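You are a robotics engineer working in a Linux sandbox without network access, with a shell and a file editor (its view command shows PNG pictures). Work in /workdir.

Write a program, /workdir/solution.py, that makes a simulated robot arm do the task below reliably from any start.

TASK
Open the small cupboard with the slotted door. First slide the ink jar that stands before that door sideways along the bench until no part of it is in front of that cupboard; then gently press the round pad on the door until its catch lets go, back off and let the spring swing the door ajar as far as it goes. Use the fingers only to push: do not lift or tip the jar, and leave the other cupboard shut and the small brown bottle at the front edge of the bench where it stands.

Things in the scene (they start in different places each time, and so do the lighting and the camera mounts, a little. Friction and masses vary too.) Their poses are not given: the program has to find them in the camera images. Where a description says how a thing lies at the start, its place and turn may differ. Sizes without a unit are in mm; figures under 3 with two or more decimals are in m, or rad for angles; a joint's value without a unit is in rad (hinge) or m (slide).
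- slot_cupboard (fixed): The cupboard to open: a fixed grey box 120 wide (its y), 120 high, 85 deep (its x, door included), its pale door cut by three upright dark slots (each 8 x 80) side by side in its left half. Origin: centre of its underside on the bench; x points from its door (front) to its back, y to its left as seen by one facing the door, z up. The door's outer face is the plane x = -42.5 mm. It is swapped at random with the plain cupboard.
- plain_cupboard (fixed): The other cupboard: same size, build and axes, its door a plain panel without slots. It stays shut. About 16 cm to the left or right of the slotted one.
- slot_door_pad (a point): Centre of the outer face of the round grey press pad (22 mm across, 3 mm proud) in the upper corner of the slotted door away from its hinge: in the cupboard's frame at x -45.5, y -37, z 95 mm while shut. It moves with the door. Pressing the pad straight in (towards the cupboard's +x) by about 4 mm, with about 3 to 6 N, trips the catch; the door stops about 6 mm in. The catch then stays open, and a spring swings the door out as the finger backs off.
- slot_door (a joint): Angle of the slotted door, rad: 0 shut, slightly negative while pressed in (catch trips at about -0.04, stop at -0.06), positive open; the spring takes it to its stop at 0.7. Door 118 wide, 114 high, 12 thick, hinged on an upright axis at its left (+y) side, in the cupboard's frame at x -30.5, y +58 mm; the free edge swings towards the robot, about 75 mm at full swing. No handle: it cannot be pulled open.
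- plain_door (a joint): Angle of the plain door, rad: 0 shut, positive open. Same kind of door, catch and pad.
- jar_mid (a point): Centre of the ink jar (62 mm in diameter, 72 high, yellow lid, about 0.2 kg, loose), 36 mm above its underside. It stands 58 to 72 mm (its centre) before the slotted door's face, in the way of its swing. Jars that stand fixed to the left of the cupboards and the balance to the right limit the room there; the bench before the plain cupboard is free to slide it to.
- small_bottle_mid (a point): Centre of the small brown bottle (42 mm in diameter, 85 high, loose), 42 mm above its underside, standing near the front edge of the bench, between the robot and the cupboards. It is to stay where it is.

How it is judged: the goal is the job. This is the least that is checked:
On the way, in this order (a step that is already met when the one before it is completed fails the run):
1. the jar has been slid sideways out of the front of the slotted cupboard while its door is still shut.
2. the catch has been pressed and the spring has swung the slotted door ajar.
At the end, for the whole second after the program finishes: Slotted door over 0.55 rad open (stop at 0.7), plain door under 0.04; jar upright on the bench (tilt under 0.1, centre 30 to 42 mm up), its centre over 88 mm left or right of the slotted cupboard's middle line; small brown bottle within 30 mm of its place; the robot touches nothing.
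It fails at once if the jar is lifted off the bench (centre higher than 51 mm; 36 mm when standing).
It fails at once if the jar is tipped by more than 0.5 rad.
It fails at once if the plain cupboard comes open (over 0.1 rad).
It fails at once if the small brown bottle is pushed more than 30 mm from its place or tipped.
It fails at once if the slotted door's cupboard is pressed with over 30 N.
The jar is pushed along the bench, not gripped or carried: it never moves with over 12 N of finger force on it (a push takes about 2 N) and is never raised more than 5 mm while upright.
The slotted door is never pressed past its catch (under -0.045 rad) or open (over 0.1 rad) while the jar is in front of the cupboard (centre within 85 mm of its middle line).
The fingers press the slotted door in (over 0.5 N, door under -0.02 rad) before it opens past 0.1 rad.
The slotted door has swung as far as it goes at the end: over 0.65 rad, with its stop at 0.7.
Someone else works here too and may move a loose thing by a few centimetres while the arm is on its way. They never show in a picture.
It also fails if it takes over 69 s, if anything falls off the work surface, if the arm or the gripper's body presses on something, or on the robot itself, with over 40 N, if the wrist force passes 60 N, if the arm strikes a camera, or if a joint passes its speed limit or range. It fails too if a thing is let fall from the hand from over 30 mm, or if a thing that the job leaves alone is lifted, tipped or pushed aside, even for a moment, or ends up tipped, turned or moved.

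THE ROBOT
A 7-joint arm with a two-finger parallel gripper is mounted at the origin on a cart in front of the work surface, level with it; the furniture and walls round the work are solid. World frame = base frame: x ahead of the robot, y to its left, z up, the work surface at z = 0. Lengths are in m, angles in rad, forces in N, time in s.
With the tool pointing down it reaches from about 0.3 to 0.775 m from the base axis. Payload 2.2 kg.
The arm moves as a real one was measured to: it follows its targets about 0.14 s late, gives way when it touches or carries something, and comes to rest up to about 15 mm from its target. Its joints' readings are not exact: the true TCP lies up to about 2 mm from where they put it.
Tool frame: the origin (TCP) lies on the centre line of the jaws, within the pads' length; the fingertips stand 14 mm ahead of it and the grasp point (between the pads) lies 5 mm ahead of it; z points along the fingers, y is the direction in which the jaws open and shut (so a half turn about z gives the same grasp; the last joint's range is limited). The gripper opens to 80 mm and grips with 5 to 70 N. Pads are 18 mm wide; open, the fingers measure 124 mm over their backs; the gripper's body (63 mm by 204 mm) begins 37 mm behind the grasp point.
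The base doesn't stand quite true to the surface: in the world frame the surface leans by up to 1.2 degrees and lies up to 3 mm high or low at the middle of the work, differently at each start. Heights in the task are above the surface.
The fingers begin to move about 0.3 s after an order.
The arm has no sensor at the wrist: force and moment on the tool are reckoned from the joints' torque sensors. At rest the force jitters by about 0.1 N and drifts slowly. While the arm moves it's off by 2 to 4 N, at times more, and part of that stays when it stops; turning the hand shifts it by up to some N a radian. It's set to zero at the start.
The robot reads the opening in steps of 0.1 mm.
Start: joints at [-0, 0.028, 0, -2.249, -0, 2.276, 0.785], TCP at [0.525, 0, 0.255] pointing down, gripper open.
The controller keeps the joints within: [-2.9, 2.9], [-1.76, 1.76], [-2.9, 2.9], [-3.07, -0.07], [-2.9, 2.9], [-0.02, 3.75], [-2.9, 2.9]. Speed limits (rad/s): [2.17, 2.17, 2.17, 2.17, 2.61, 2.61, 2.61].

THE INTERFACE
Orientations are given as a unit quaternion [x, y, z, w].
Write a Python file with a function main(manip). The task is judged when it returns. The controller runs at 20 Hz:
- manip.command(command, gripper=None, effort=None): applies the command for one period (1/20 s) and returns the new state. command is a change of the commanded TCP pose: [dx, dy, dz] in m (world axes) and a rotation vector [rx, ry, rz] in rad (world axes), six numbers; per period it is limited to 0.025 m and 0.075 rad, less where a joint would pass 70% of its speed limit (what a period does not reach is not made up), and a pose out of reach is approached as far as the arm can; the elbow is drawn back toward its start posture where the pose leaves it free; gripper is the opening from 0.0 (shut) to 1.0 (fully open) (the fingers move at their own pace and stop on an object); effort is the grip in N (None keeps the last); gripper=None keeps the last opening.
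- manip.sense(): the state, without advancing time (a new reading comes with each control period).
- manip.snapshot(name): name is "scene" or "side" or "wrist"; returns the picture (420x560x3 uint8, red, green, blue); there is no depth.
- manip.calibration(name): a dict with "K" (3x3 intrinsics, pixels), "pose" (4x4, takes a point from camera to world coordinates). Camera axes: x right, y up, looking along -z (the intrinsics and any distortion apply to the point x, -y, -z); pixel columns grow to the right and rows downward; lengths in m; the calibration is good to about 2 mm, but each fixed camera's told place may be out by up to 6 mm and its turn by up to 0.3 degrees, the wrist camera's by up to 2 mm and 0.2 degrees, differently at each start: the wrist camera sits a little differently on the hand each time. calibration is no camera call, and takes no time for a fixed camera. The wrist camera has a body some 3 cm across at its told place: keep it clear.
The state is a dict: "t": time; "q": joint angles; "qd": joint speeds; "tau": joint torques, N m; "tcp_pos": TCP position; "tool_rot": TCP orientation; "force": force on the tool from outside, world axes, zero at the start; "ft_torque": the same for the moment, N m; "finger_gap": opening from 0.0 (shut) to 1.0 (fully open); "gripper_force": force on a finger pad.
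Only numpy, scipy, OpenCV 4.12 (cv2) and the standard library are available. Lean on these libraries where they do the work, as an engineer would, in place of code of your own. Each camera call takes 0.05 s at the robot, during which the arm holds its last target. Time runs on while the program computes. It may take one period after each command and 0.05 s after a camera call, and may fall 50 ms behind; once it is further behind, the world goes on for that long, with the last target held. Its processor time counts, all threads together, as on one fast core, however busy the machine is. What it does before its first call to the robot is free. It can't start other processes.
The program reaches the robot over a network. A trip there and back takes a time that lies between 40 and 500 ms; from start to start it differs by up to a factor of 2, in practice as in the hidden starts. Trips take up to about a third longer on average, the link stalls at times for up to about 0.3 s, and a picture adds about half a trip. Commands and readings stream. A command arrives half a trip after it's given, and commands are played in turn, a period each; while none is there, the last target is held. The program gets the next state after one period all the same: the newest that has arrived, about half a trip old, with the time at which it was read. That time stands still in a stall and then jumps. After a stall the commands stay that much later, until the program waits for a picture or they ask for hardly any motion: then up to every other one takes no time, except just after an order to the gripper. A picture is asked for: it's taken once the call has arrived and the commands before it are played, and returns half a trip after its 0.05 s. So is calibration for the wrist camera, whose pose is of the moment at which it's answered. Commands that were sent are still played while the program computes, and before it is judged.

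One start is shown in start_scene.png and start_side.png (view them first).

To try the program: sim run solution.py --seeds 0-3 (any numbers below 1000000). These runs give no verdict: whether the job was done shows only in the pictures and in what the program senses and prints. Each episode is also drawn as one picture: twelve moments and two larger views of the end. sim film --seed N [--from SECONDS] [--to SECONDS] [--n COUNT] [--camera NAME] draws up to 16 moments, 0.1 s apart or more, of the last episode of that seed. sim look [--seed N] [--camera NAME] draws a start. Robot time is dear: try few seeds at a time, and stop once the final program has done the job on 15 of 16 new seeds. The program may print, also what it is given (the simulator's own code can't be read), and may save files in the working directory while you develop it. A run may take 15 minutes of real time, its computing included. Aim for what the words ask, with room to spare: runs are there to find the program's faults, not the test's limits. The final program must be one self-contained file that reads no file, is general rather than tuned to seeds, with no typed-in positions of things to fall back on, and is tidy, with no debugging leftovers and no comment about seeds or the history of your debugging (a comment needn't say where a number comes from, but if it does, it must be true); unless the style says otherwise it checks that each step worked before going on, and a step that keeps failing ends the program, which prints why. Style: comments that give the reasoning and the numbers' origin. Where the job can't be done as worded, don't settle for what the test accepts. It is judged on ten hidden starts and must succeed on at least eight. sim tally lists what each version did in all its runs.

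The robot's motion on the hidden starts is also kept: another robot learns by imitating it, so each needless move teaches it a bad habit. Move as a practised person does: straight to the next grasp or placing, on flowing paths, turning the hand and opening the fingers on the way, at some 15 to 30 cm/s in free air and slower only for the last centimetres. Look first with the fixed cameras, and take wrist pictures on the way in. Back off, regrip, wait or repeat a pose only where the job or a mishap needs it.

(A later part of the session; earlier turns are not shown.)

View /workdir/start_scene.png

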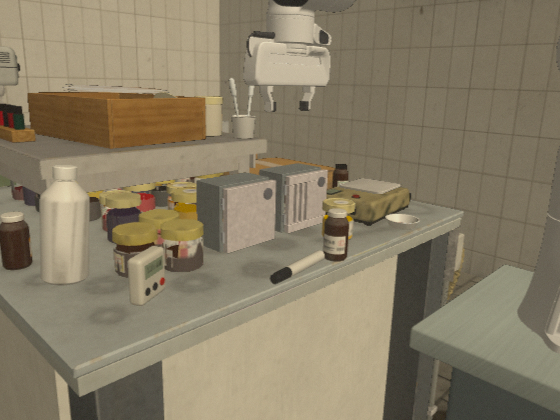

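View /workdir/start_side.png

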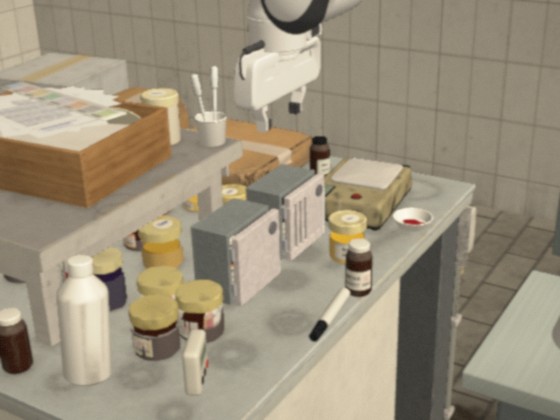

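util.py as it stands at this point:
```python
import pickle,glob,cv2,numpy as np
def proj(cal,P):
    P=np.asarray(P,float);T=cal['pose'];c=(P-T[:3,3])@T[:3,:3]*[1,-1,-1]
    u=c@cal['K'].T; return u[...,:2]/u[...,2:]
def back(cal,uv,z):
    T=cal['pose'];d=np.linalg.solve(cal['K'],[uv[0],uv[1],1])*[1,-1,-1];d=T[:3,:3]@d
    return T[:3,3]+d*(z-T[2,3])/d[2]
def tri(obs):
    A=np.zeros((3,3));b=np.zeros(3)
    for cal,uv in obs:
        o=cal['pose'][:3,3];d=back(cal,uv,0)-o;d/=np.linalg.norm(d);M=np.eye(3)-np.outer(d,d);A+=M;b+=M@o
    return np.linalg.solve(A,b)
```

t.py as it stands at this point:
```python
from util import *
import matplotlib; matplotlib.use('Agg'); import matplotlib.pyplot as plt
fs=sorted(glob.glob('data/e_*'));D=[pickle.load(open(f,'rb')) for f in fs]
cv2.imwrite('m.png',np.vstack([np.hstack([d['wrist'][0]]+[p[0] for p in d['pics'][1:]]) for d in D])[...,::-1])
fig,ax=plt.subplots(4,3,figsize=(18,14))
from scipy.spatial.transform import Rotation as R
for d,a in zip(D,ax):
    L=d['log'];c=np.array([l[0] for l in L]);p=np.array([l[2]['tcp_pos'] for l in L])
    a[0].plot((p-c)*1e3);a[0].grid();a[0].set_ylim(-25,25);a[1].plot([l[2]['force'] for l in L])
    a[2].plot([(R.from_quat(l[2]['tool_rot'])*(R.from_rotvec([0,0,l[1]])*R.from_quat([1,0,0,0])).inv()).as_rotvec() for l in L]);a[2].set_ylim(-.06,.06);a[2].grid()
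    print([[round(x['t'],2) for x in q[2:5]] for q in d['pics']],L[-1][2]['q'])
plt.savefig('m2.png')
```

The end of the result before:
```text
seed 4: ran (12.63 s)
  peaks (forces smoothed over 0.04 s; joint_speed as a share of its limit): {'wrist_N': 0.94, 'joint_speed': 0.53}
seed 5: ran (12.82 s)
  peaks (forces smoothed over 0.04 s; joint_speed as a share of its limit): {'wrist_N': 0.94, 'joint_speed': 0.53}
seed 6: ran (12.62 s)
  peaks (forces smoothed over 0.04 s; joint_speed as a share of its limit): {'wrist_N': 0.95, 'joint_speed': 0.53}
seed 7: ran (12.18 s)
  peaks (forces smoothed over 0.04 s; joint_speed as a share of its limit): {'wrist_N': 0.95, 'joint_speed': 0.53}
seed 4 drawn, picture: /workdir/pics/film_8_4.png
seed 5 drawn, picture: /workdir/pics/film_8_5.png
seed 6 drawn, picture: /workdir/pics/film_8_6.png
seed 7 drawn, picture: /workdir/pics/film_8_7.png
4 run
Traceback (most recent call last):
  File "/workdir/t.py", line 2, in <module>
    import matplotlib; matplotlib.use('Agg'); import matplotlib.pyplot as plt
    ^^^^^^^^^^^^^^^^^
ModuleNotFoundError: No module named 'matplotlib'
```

```bash
cd /workdir; cat > t.py <<'E'
from util import *
np.set_printoptions(precision=1,suppress=True,linewidth=200)
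fs=sorted(glob.glob('data/e_*'));D=[pickle.load(open(f,'rb')) for f in fs]
cv2.imwrite('m.png',np.vstack([np.hstack([d['wrist'][0]]+[p[0] for p in d['pics'][1:]]) for d in D])[...,::-1])
from scipy.spatial.transform import Rotation as R
for i,d in enumerate(D):
    L=d['log']
    print([[round(x['t'],2) for x in q[2:5]] for q in d['pics']],L[-1][2]['q'].round(2).tolist())
    for l in (L[::4] if i<2 else [L[q[5]-1] for q in d['pics']]):
        print('%.2f'%l[2]['t'],l[0]*1e3,(l[2]['tcp_pos']-l[0])*1e3,l[2]['force'],1e3*(R.from_quat(l[2]['tool_rot'])*(R.from_rotvec([0,0,l[1]])*R.from_quat([1,0,0,0])).inv()).as_rotvec())
    for q in d['pics']:
        T=np.eye(4);T[:3,:3]=R.from_quat(q[4]['tool_rot']).as_matrix();T[:3,3]=q[4]['tcp_pos'];X=np.linalg.inv(T)@q[1]['pose'];print('  X',X[:3,3]*1e3,R.from_matrix(X[:3,:3]).as_rotvec()*1e3)
E
python3 t.py
```

View /workdir/m.png

View /workdir/pics/film_8_4.png

```text
[[4.07, 4.32, 4.41], [5.41, 5.6, 5.69], [7.47, 7.69, 7.78], [10.78, 10.98, 11.09]] [-0.0, 0.08, -0.08, -2.54, 0.0, 2.6, -2.43]
0.82 [525.   0. 254.] [ 0.1 -0.1  0. ] [-0.1 -0.1  0.1] [-0.   1.5 -2.1]
1.02 [523.9   0.7 253. ] [ 1.1 -0.7  1.1] [-0.  -0.1  0. ] [ -0.    1.5 -51.3]
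1.23 [521.7   2.  250.8] [ 3.1 -2.1  3.1] [-0.  -1.3  0. ] [  -0.1    2.  -126.3]
1.43 [518.4   4.1 247.6] [ 4.6 -4.   4.3] [ 0.6 -2.1 -0.2] [  -0.6    6.6 -190.3]
1.63 [514.3   6.6 243.5] [ 5.8 -5.5  4.8] [ 1.1 -1.3  0.4] [  -1.5   12.8 -243.6]
1.83 [509.5   9.6 238.7] [ 7.5 -6.1  4.7] [-0.9 -1.8 -1.3] [  -2.    14.4 -286.1]
1.98 [504.1  12.9 233.4] [10.2 -7.5  5.6] [-0.8 -3.2 -0.5] [  -2.8   15.2 -378.3]
2.23 [498.4  16.4 227.8] [10.9 -7.5  3.4] [-3.3 -2.3  0.5] [  -2.8   16.6 -348.7]
2.43 [492.5  20.  222. ] [12.3 -7.7  2.6] [-1.7 -3.4  0.5] [  -3.1   17.6 -364.8]
2.63 [486.6  23.6 216.2] [13.3 -7.6  1.5] [-0.9 -5.3 -0.5] [  -3.4   18.5 -367.7]
2.83 [480.9  27.1 210.6] [14.1 -7.7  0.6] [-0.9 -5.5  0.1] [  -3.8   19.4 -371.5]
3.03 [475.6  30.4 205.3] [13.7 -7.2 -0.4] [-0.7 -7.4  0.7] [  -3.8   19.8 -341.3]
3.23 [470.7  33.4 200.6] [13.  -6.7 -0.9] [ 1.3 -8.3  0.1] [  -3.7   19.7 -312.4]
3.43 [466.6  36.  196.5] [11.9 -6.1 -1.6] [ 1.  -7.9 -0.8] [  -3.5   19.7 -273.1]
3.62 [463.3  38.  193.2] [10.9 -5.4 -2.5] [ 1.8 -8.4  0.6] [  -3.3   19.8 -231.3]
3.83 [461.1  39.3 191. ] [ 9.3 -4.3 -3.9] [ 2.5 -9.3  0.1] [  -2.8   20.  -163.5]
4.03 [460.  40. 190.] [ 7.8 -3.2 -5.1] [ 3.3 -8.5  1.3] [  -2.3   20.1 -101.6]
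4.56 [460.  40. 190.] [ 5.8 -1.7 -6.5] [ 3.5 -8.1  1.2] [ -1.5  19.9 -15.2]
4.76 [460.  40. 190.] [ 5.9 -1.6 -6.5] [ 3.9 -8.3  1.4] [ -1.5  19.8 -14.4]
4.96 [460.  40. 190.] [ 5.8 -1.4 -6.5] [ 3.6 -8.2  1.3] [ -1.5  19.8 -14. ]
5.16 [460.  40. 190.] [ 5.8 -1.3 -6.5] [ 3.8 -7.9  1.6] [ -1.5  19.8 -13.7]
5.36 [460.  40. 190.] [ 5.8 -1.2 -6.5] [ 4.  -7.9  1.6] [ -1.5  19.9 -13.5]
5.84 [459.1  47.4 186.3] [ 6.7 -8.4 -2.8] [ 4.3 -8.6  1.2] [ -1.5  19.9 -13.1]
6.04 [455.9  72.5 173.7] [  8.9 -29.8   8.7] [ 5.3 -7.6  0.5] [-1.4 17.4 -4.9]
6.23 [452.3 101.4 159.3] [  7.4 -40.3  18.4] [ 4.3 -8.6  0.1] [-0.9 10.9  8.9]
6.44 [450.1 119.1 150.4] [  2.4 -25.4  16.1] [ 3.2 -5.2  0.2] [ 1.   6.6 12.1]
6.63 [450. 120. 150.] [-1.8 -5.1  4.5] [ 3.6 -8.1 -1.1] [ 3.2  9.4 12.8]
6.83 [450. 120. 150.] [-3.  -1.6 -0.3] [ 4.5 -8.9  0.6] [ 3.5 12.2 12.9]
7.04 [450. 120. 150.] [-2.9 -1.6 -0.3] [ 4.3 -8.9  0.6] [ 3.5 11.7 13. ]
7.24 [450. 120. 150.] [-2.9 -1.7 -0.2] [ 4.  -9.   0.5] [ 3.5 11.7 12.6]
7.43 [450. 120. 150.] [-2.7 -2.3 -0.3] [ 3.7 -9.1  0.1] [ 3.4 11.7 11.4]
7.93 [450.  117.4 150. ] [-2.7  0.2 -0.3] [ 3.3 -8.8 -0.3] [ 3.  11.6 11.5]
8.12 [450. 107. 150.] [-2.4  9.4 -0.3] [ 2.3 -7.1  0.1] [ 2.7 11.5  8.8]
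8.33 [450.   90.4 150. ] [-0.6 19.  -0.3] [ 3.1 -6.7  0.6] [ 1.6 11.2 -5.6]
8.53 [450.   69.4 150. ] [ 1.6 27.1 -0.9] [ 3.9 -6.5  0.7] [-0.4 12.2 -9.6]
8.73 [450.  46. 150.] [ 3.  30.6 -2.8] [ 3.2 -6.9  0.3] [-2.4 14.8 -8.9]
8.93 [450.   22.1 150. ] [ 4.2 30.2 -4.6] [ 2.8 -7.7 -0.1] [-3.6 16.6 -8.9]
9.13 [450.   -0.3 150. ] [ 4.9 28.  -5.8] [ 3.9 -5.6  1.1] [-4.5 17.9 -8.6]
9.33 [450.  -19.3 150. ] [ 5.2 23.9 -6.2] [ 3.7 -8.   2. ] [-5.2 18.4 -8.2]
9.53 [450.  -33.1 150. ] [ 5.  17.8 -6.2] [ 3.3 -8.6  0.8] [-5.6 18.5 -7.7]
9.73 [450.  -39.7 150. ] [ 4.3  9.7 -6.1] [ 4.  -6.9  0.7] [-5.6 18.5 -7.4]
9.93 [450. -40. 150.] [ 3.7  2.3 -6.1] [ 3.8 -7.6 -0.2] [-5.4 18.4 -7.7]
10.13 [450. -40. 150.] [ 3.6  1.  -6.1] [ 4.4 -7.3 -0.7] [-5.4 18.5 -8. ]
10.33 [450. -40. 150.] [ 3.6  0.9 -6.1] [ 4.6 -7.5 -0.7] [-5.4 18.4 -8.2]
10.53 [450. -40. 150.] [ 3.5  0.4 -6.1] [ 4.4 -6.5 -0.9] [-5.4 18.5 -8.9]
10.73 [450. -40. 150.] [ 3.6  0.1 -6.1] [ 4.4 -7.  -0.6] [-5.1 18.4 -9.2]
  X [ 77.4  17.3 -77.6] [2022.5 2022.4  374.6]
  X [ 77.4  17.3 -77.6] [2022.5 2022.5  374.6]
  X [ 77.4  17.3 -77.6] [2022.5 2022.5  374.6]
  X [ 77.4  17.3 -77.6] [2022.5 2022.4  374.7]
[[3.76, 4.05, 4.12], [5.12, 5.27, 5.34], [7.13, 7.29, 7.35], [10.35, 10.5, 10.56]] [-0.0, 0.08, -0.08, -2.54, 0.0, 2.6, -2.43]
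0.51 [525.   0. 254.] [ 0.1 -0.   0.1] [-0.1  0.1  0. ] [ 0.   1.5 -2.2]
0.72 [523.9   0.6 253. ] [ 1.1 -0.6  1.1] [-0.   0.4  0. ] [  0.    1.5 -50.6]
0.91 [521.7   2.  250.8] [ 3.  -2.   2.9] [0.4 1.6 0. ] [  -0.1    2.3 -117.8]
1.11 [518.4   4.  247.6] [ 4.2 -4.   3.9] [ 1.3  0.1 -0.4] [  -0.7    7.5 -174.7]
1.27 [514.3   6.6 243.5] [ 5.9 -5.5  4.9] [-0.9  0.8  0.7] [  -1.6   12.7 -250.6]
1.52 [509.4   9.6 238.7] [ 7.7 -6.4  4.9] [-1.5  0.9  0.8] [  -2.3   14.7 -324. ]
1.71 [504.1  12.9 233.4] [11.3 -8.   7.3] [-2.1 -0.2  0.4] [  -3.1   14.8 -435.5]
1.92 [498.4  16.4 227.8] [13.1 -9.   6.8] [-2.3  1.5 -0.6] [  -3.6   15.8 -469.7]
2.11 [492.5  20.  222. ] [14.7 -9.5  6. ] [-4.1  2.4  0.1] [  -4.2   16.9 -502.6]
2.31 [486.6  23.6 216.2] [15.8 -9.4  4.9] [-1.6  0.5  0.1] [  -4.6   17.9 -509.3]
2.52 [480.9  27.1 210.6] [16.3 -9.1  3.4] [-4.8  2.4  0.6] [  -4.8   18.9 -489.4]
2.71 [475.6  30.4 205.3] [16.6 -8.9  2.5] [-3.5  1.6  1.8] [  -5.    19.5 -478.7]
2.92 [470.7  33.4 200.6] [15.5 -8.3  1.5] [-4.6 -0.4  0. ] [  -4.8   19.6 -430.5]
3.12 [466.6  36.  196.5] [14.3 -7.5  0.6] [-5.3 -1.2 -0.5] [  -4.5   19.5 -379.5]
3.32 [463.3  38.  193.2] [12.7 -6.5 -0.8] [-5.6 -0.9  0. ] [  -4.    19.7 -314.3]
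3.52 [461.1  39.3 191. ] [10.8 -5.2 -2.4] [-6.2 -3.5  1.9] [  -3.4   19.8 -234.6]
3.71 [460.  40. 190.] [ 8.8 -3.9 -4.2] [-7.1 -3.5 -1.4] [  -2.7   20.1 -145.8]
4.28 [460.  40. 190.] [ 5.8 -1.6 -6.6] [-5.8 -3.2 -0.2] [ -1.5  20.  -15.5]
4.47 [460.  40. 190.] [ 5.8 -1.6 -6.5] [-5.5 -3.  -0.1] [ -1.5  19.8 -14.4]
4.67 [460.  40. 190.] [ 5.8 -1.4 -6.5] [-5.6 -2.6  0. ] [ -1.5  19.8 -14.1]
4.88 [460.  40. 190.] [ 5.8 -1.3 -6.5] [-5.6 -2.6  0.6] [ -1.5  19.8 -13.7]
5.08 [460.  40. 190.] [ 5.8 -1.1 -6.4] [-5.5 -2.7  0.8] [ -1.5  19.8 -13.4]
5.48 [459.1  47.4 186.3] [ 6.7 -8.3 -2.8] [-5.7 -2.8  0.5] [ -1.5  19.8 -13. ]
5.68 [455.9  72.5 173.7] [  8.6 -28.6   8.3] [-4.1 -4.   0.9] [-1.3 16.8 -2.4]
5.88 [452.3 101.4 159.3] [  6.2 -35.5  17.1] [-4.1 -3.6  0.3] [-0.7  9.7  9.7]
6.08 [450.1 119.1 150.4] [  1.7 -21.7  14.5] [-6.2 -2.4  0.4] [ 1.4  6.7 12.3]
6.28 [450. 120. 150.] [-2.3 -3.4  3. ] [-6.4 -2.8  1. ] [ 3.3 10.1 13. ]
6.48 [450. 120. 150.] [-3.  -1.6 -0.3] [-6.3 -3.2  2.5] [ 3.5 12.2 12.9]
6.68 [450. 120. 150.] [-2.9 -1.6 -0.2] [-5.9 -2.9  2.6] [ 3.5 11.7 12.9]
6.89 [450. 120. 150.] [-2.8 -1.8 -0.2] [-5.6 -2.9  2.6] [ 3.5 11.7 12.4]
7.08 [450. 120. 150.] [-2.7 -2.4 -0.2] [-5.8 -3.5  2.3] [ 3.4 11.6 11.2]
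7.51 [450.  117.4 150. ] [-2.7  0.2 -0.2] [-5.9 -2.9  2.7] [ 2.9 11.5 11.4]
7.70 [450. 107. 150.] [-2.2  8.6 -0.3] [-5.8 -2.2  3. ] [ 2.6 11.5  7.1]
7.91 [450.   90.4 150. ] [-0.2 17.4 -0.3] [-6.4 -2.3  0.4] [ 1.4 11.2 -7.3]
8.10 [450.   69.4 150. ] [ 1.8 25.  -1. ] [-6.1 -2.2 -0.5] [-0.7 12.7 -9.5]
8.31 [450.  46. 150.] [ 3.2 26.7 -3.1] [-6.1 -4.2  1.2] [-2.6 15.2 -9. ]
8.50 [450.   22.1 150. ] [ 4.3 27.1 -4.8] [-6.2 -3.9  0.5] [-3.7 16.8 -8.8]
8.70 [450.   -0.3 150. ] [ 5.  25.1 -5.8] [-5.6 -3.   0.1] [-4.6 17.9 -8.5]
8.91 [450.  -19.3 150. ] [ 5.2 20.4 -6.2] [-4.9 -2.6 -0.5] [-5.2 18.6 -8. ]
9.11 [450.  -33.1 150. ] [ 4.8 14.9 -6.2] [-6.3 -1.7 -0.9] [-5.6 18.6 -7.7]
9.30 [450.  -39.7 150. ] [ 4.2  8.3 -6.1] [-6.8 -3.6  0. ] [-5.6 18.5 -7.5]
9.51 [450. -40. 150.] [ 3.7  1.8 -6.1] [-6.9 -2.6  1.1] [-5.4 18.4 -7.7]
9.69 [450. -40. 150.] [ 3.6  1.1 -6.1] [-6.9 -1.9  1.1] [-5.4 18.4 -7.9]
9.89 [450. -40. 150.] [ 3.6  0.9 -6.1] [-6.8 -1.9  1.1] [-5.4 18.4 -8.2]
10.10 [450. -40. 150.] [ 3.6  0.3 -6.1] [-6.6 -1.7  1.3] [-5.4 18.4 -9. ]
10.31 [450. -40. 150.] [ 3.5  0.2 -6.1] [-6.6 -1.7  0.8] [-5.  18.5 -9.3]
  X [ 77.4  17.3 -77.6] [2022.6 2022.5  374.6]
  X [ 77.4  17.3 -77.6] [2022.5 2022.4  374.7]
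  X [ 77.4  17.3 -77.6] [2022.5 2022.4  374.6]
  X [ 77.4  17.3 -77.6] [2022.5 2022.4  374.6]
[[3.82, 4.22, 4.28], [5.28, 5.47, 5.54], [7.34, 7.52, 7.6], [10.48, 10.89, 10.97]] [0.0, 0.08, -0.09, -2.54, 0.0, 2.6, -2.43]
3.82 [460.  40. 190.] [ 9.5 -4.4 -3.6] [ -5.3 -10.3  -0.3] [  -3.    20.1 -179.7]
5.28 [460.  40. 190.] [ 5.8 -1.1 -6.5] [ -5.2 -10.9  -0.3] [ -1.5  19.9 -13.4]
7.34 [450. 120. 150.] [-2.7 -2.4 -0.3] [-5.4 -9.9 -0.1] [ 3.3 11.6 11.1]
10.48 [450. -40. 150.] [ 3.5  0.2 -6.2] [-5.3 -9.7  0.5] [-5.2 18.5 -9.3]
  X [ 77.4  17.3 -77.6] [2022.6 2022.4  374.6]
  X [ 77.4  17.3 -77.6] [2022.5 2022.5  374.6]
  X [ 77.4  17.3 -77.6] [2022.5 2022.4  374.7]
  X [ 77.4  17.3 -77.6] [2022.6 2022.3  374.6]
[[3.88, 4.22, 4.3], [5.3, 5.5, 5.58], [7.38, 7.58, 7.67], [10.66, 10.83, 10.93]] [-0.0, 0.08, -0.08, -2.54, 0.0, 2.6, -2.43]
3.88 [460.  40. 190.] [ 7.1 -2.7 -5.8] [9.1 6.8 0. ] [ -2.   20.2 -69.9]
5.30 [460.  40. 190.] [ 5.8 -1.2 -6.5] [9.4 5.6 0.6] [ -1.5  19.9 -13.3]
7.38 [450. 120. 150.] [-2.7 -2.4 -0.3] [11.1  5.4  0.8] [ 3.3 11.7 11.1]
10.66 [450. -40. 150.] [ 3.5  0.1 -6.2] [9.1 5.5 0.5] [-5.  18.4 -9.3]
  X [ 77.4  17.3 -77.6] [2022.5 2022.4  374.7]
  X [ 77.4  17.3 -77.6] [2022.5 2022.4  374.6]
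  X [ 77.4  17.3 -77.6] [2022.5 2022.5  374.6]
  X [ 77.4  17.3 -77.6] [2022.6 2022.4  374.6]
```

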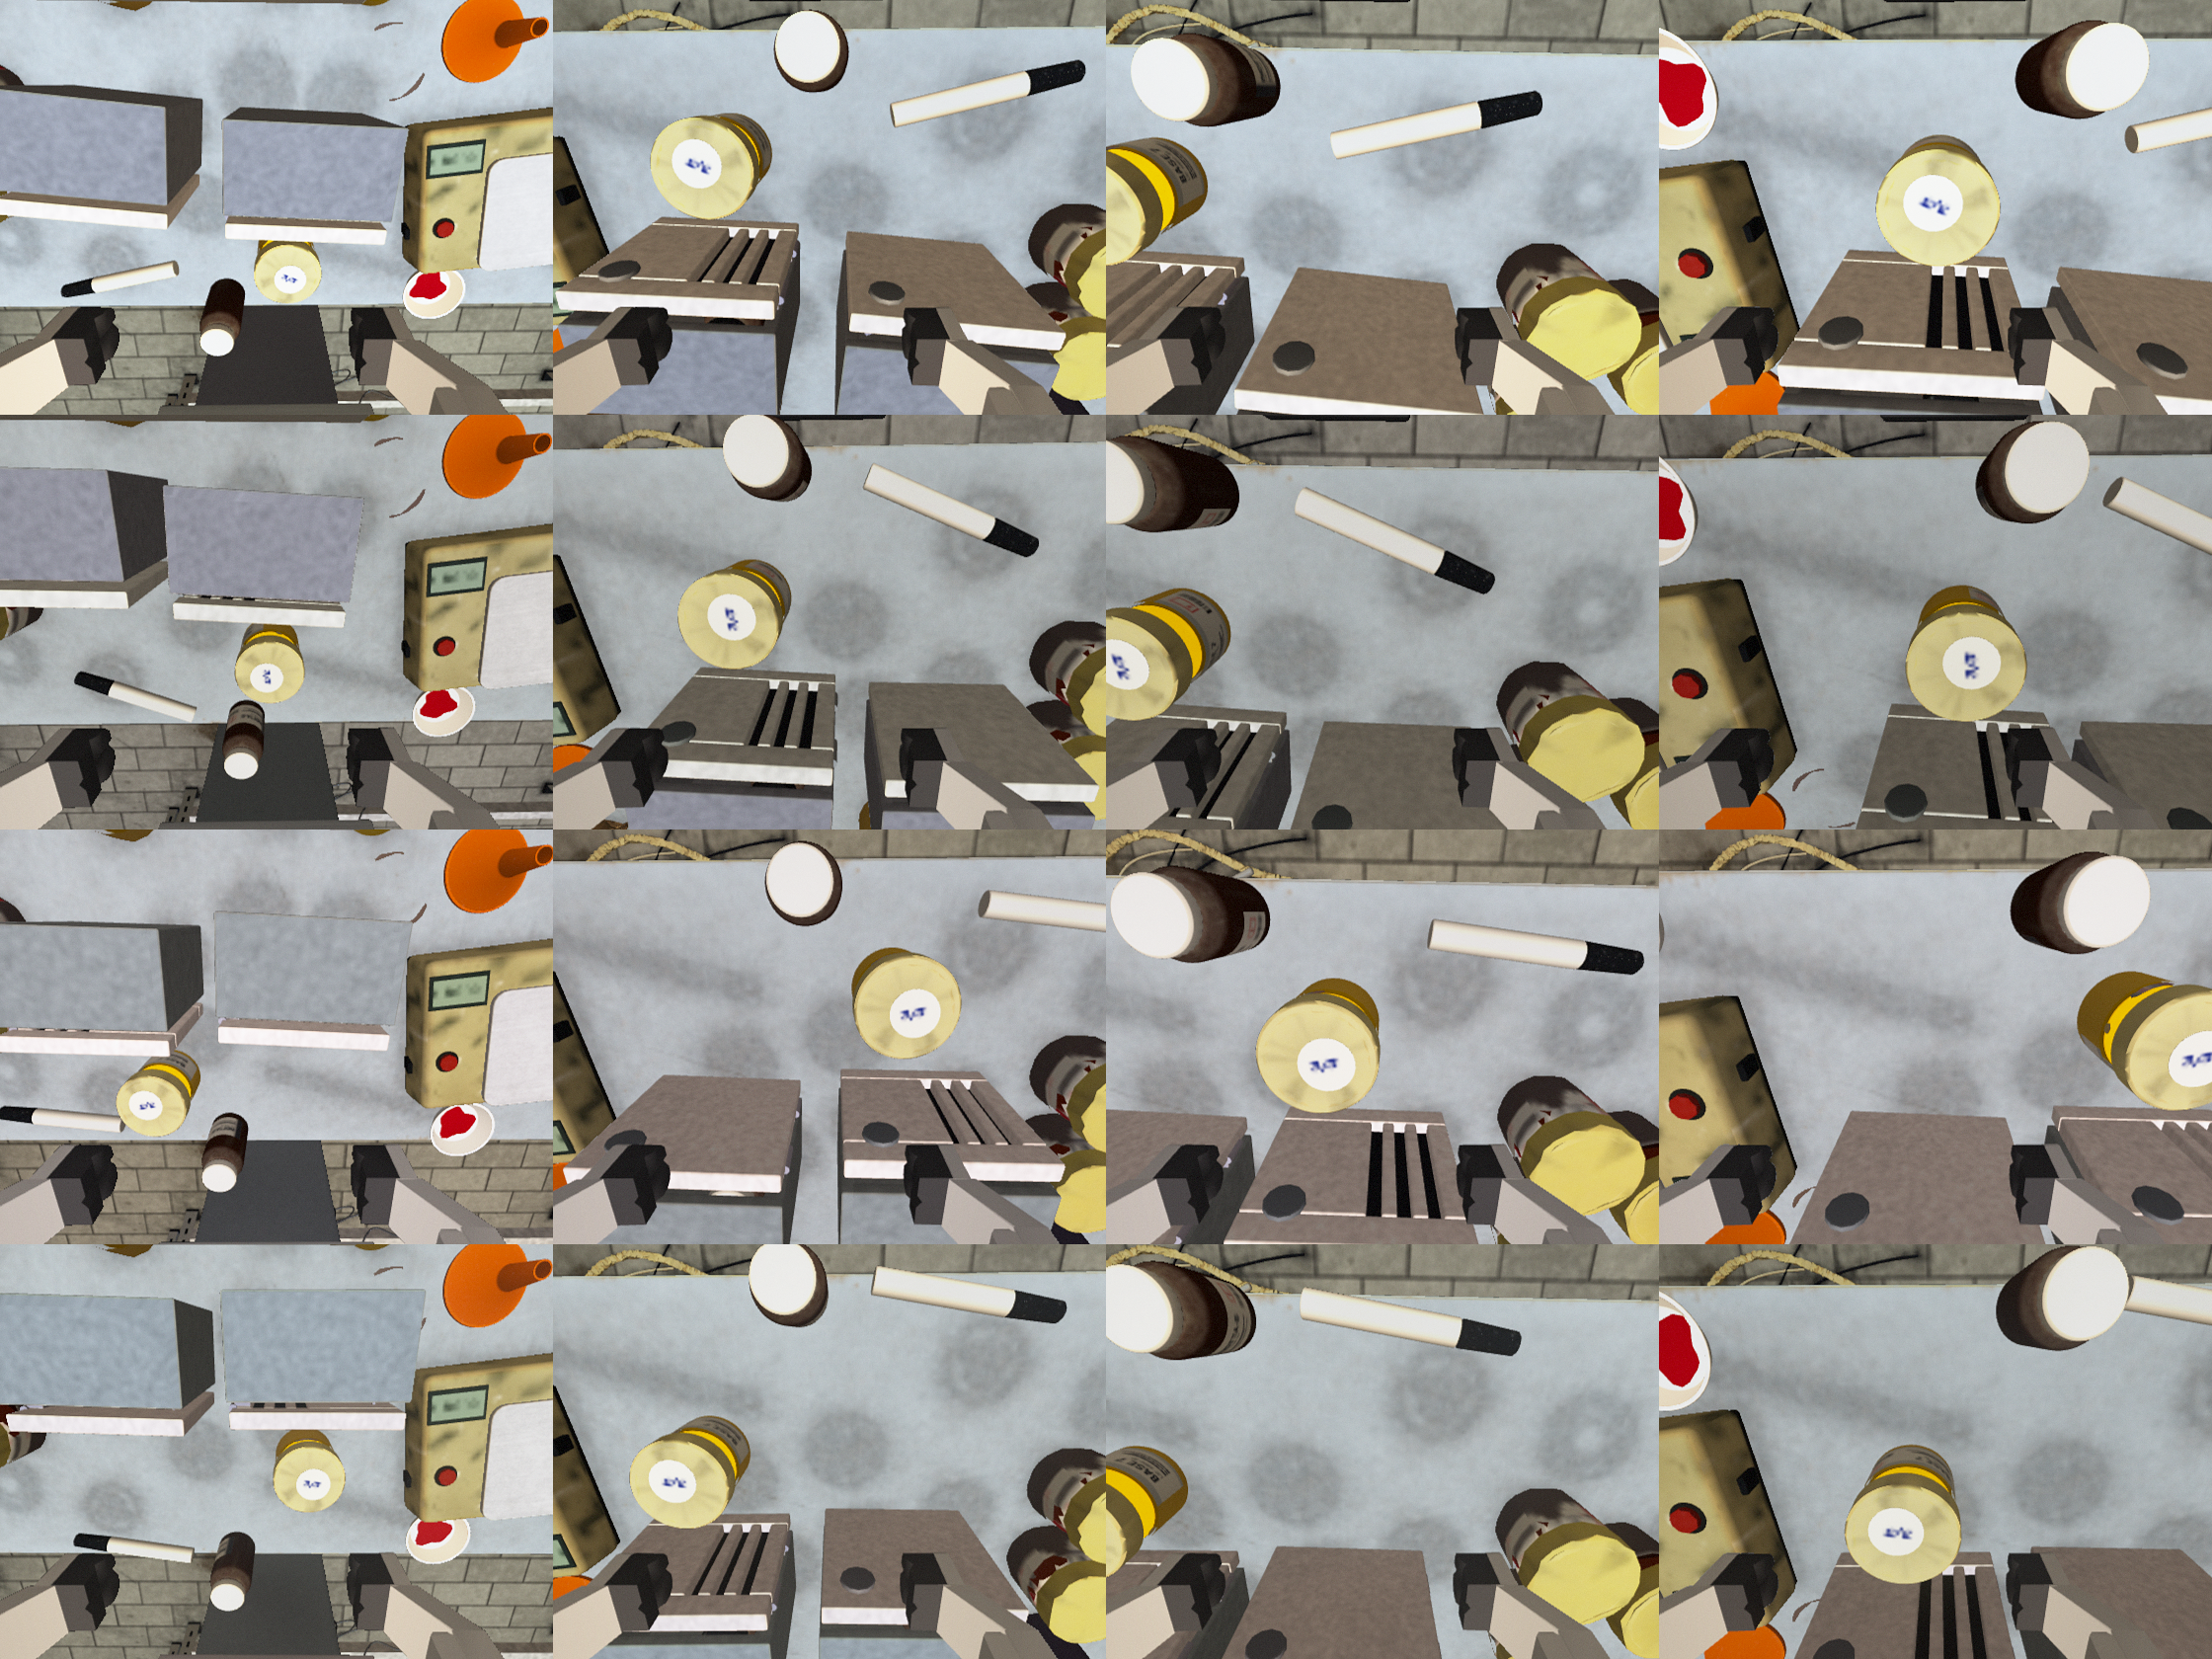

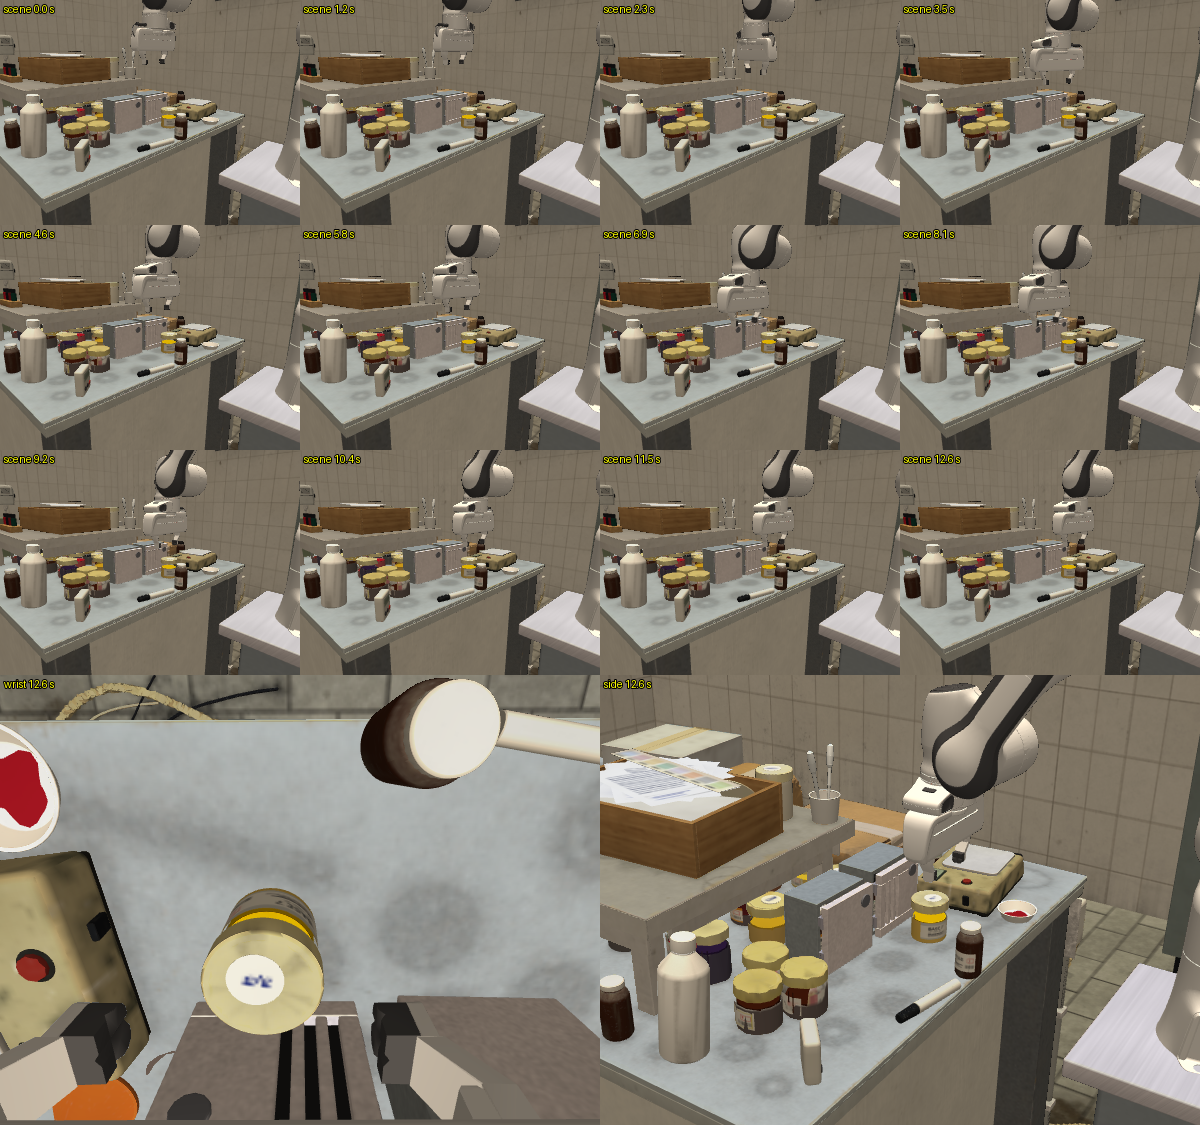

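```bash
cd /workdir; cat > t.py <<'E'
from util import *
fs=sorted(glob.glob('data/*_*'));D=[pickle.load(open(f,'rb')) for f in fs]
def ortho(v,z,x0=.66,x1=.32,y0=.32,y1=-.18,r=.001):
    X,Y=np.meshgrid(np.arange(x0,x1,-r),np.arange(y0,y1,-r),indexing='ij')
    im=cv2.remap(v[0],proj(v[1],np.dstack([X,Y,0*X+z])).astype(np.float32),None,cv2.INTER_LINEAR)
    return im
d=D[2]
rows=[]
for z in (.072,.082,.114):
    rows.append(np.hstack([ortho(v,z) for v in [d['wrist']]+d['pics'][1:]]))
rows.append(np.hstack([ortho(v,z) for v,z in [(d['side'],.072),(d['side'],.082),(d['pics'][2],0),(d['pics'][3],0)]]))
o=np.vstack(rows)
for k in range(4):
  for j in range(10,340,50): o[k*341+j if o.shape[0]>1360 else k*340+j,::4]=(255,0,0)
for k in range(4):
  for j in range(20,500,50): o[::4,k*(o.shape[1]//4)+j]=(255,0,0)
cv2.imwrite('m.png',o[...,::-1])
cv2.imwrite('m2.png',np.hstack([cv2.resize(D[0]['pics'][k][0],None,fx=1.9,fy=1.9,interpolation=cv2.INTER_CUBIC) for k in (1,3)])[...,::-1])
E
python3 t.py
```

View /workdir/m.png

View /workdir/m2.png

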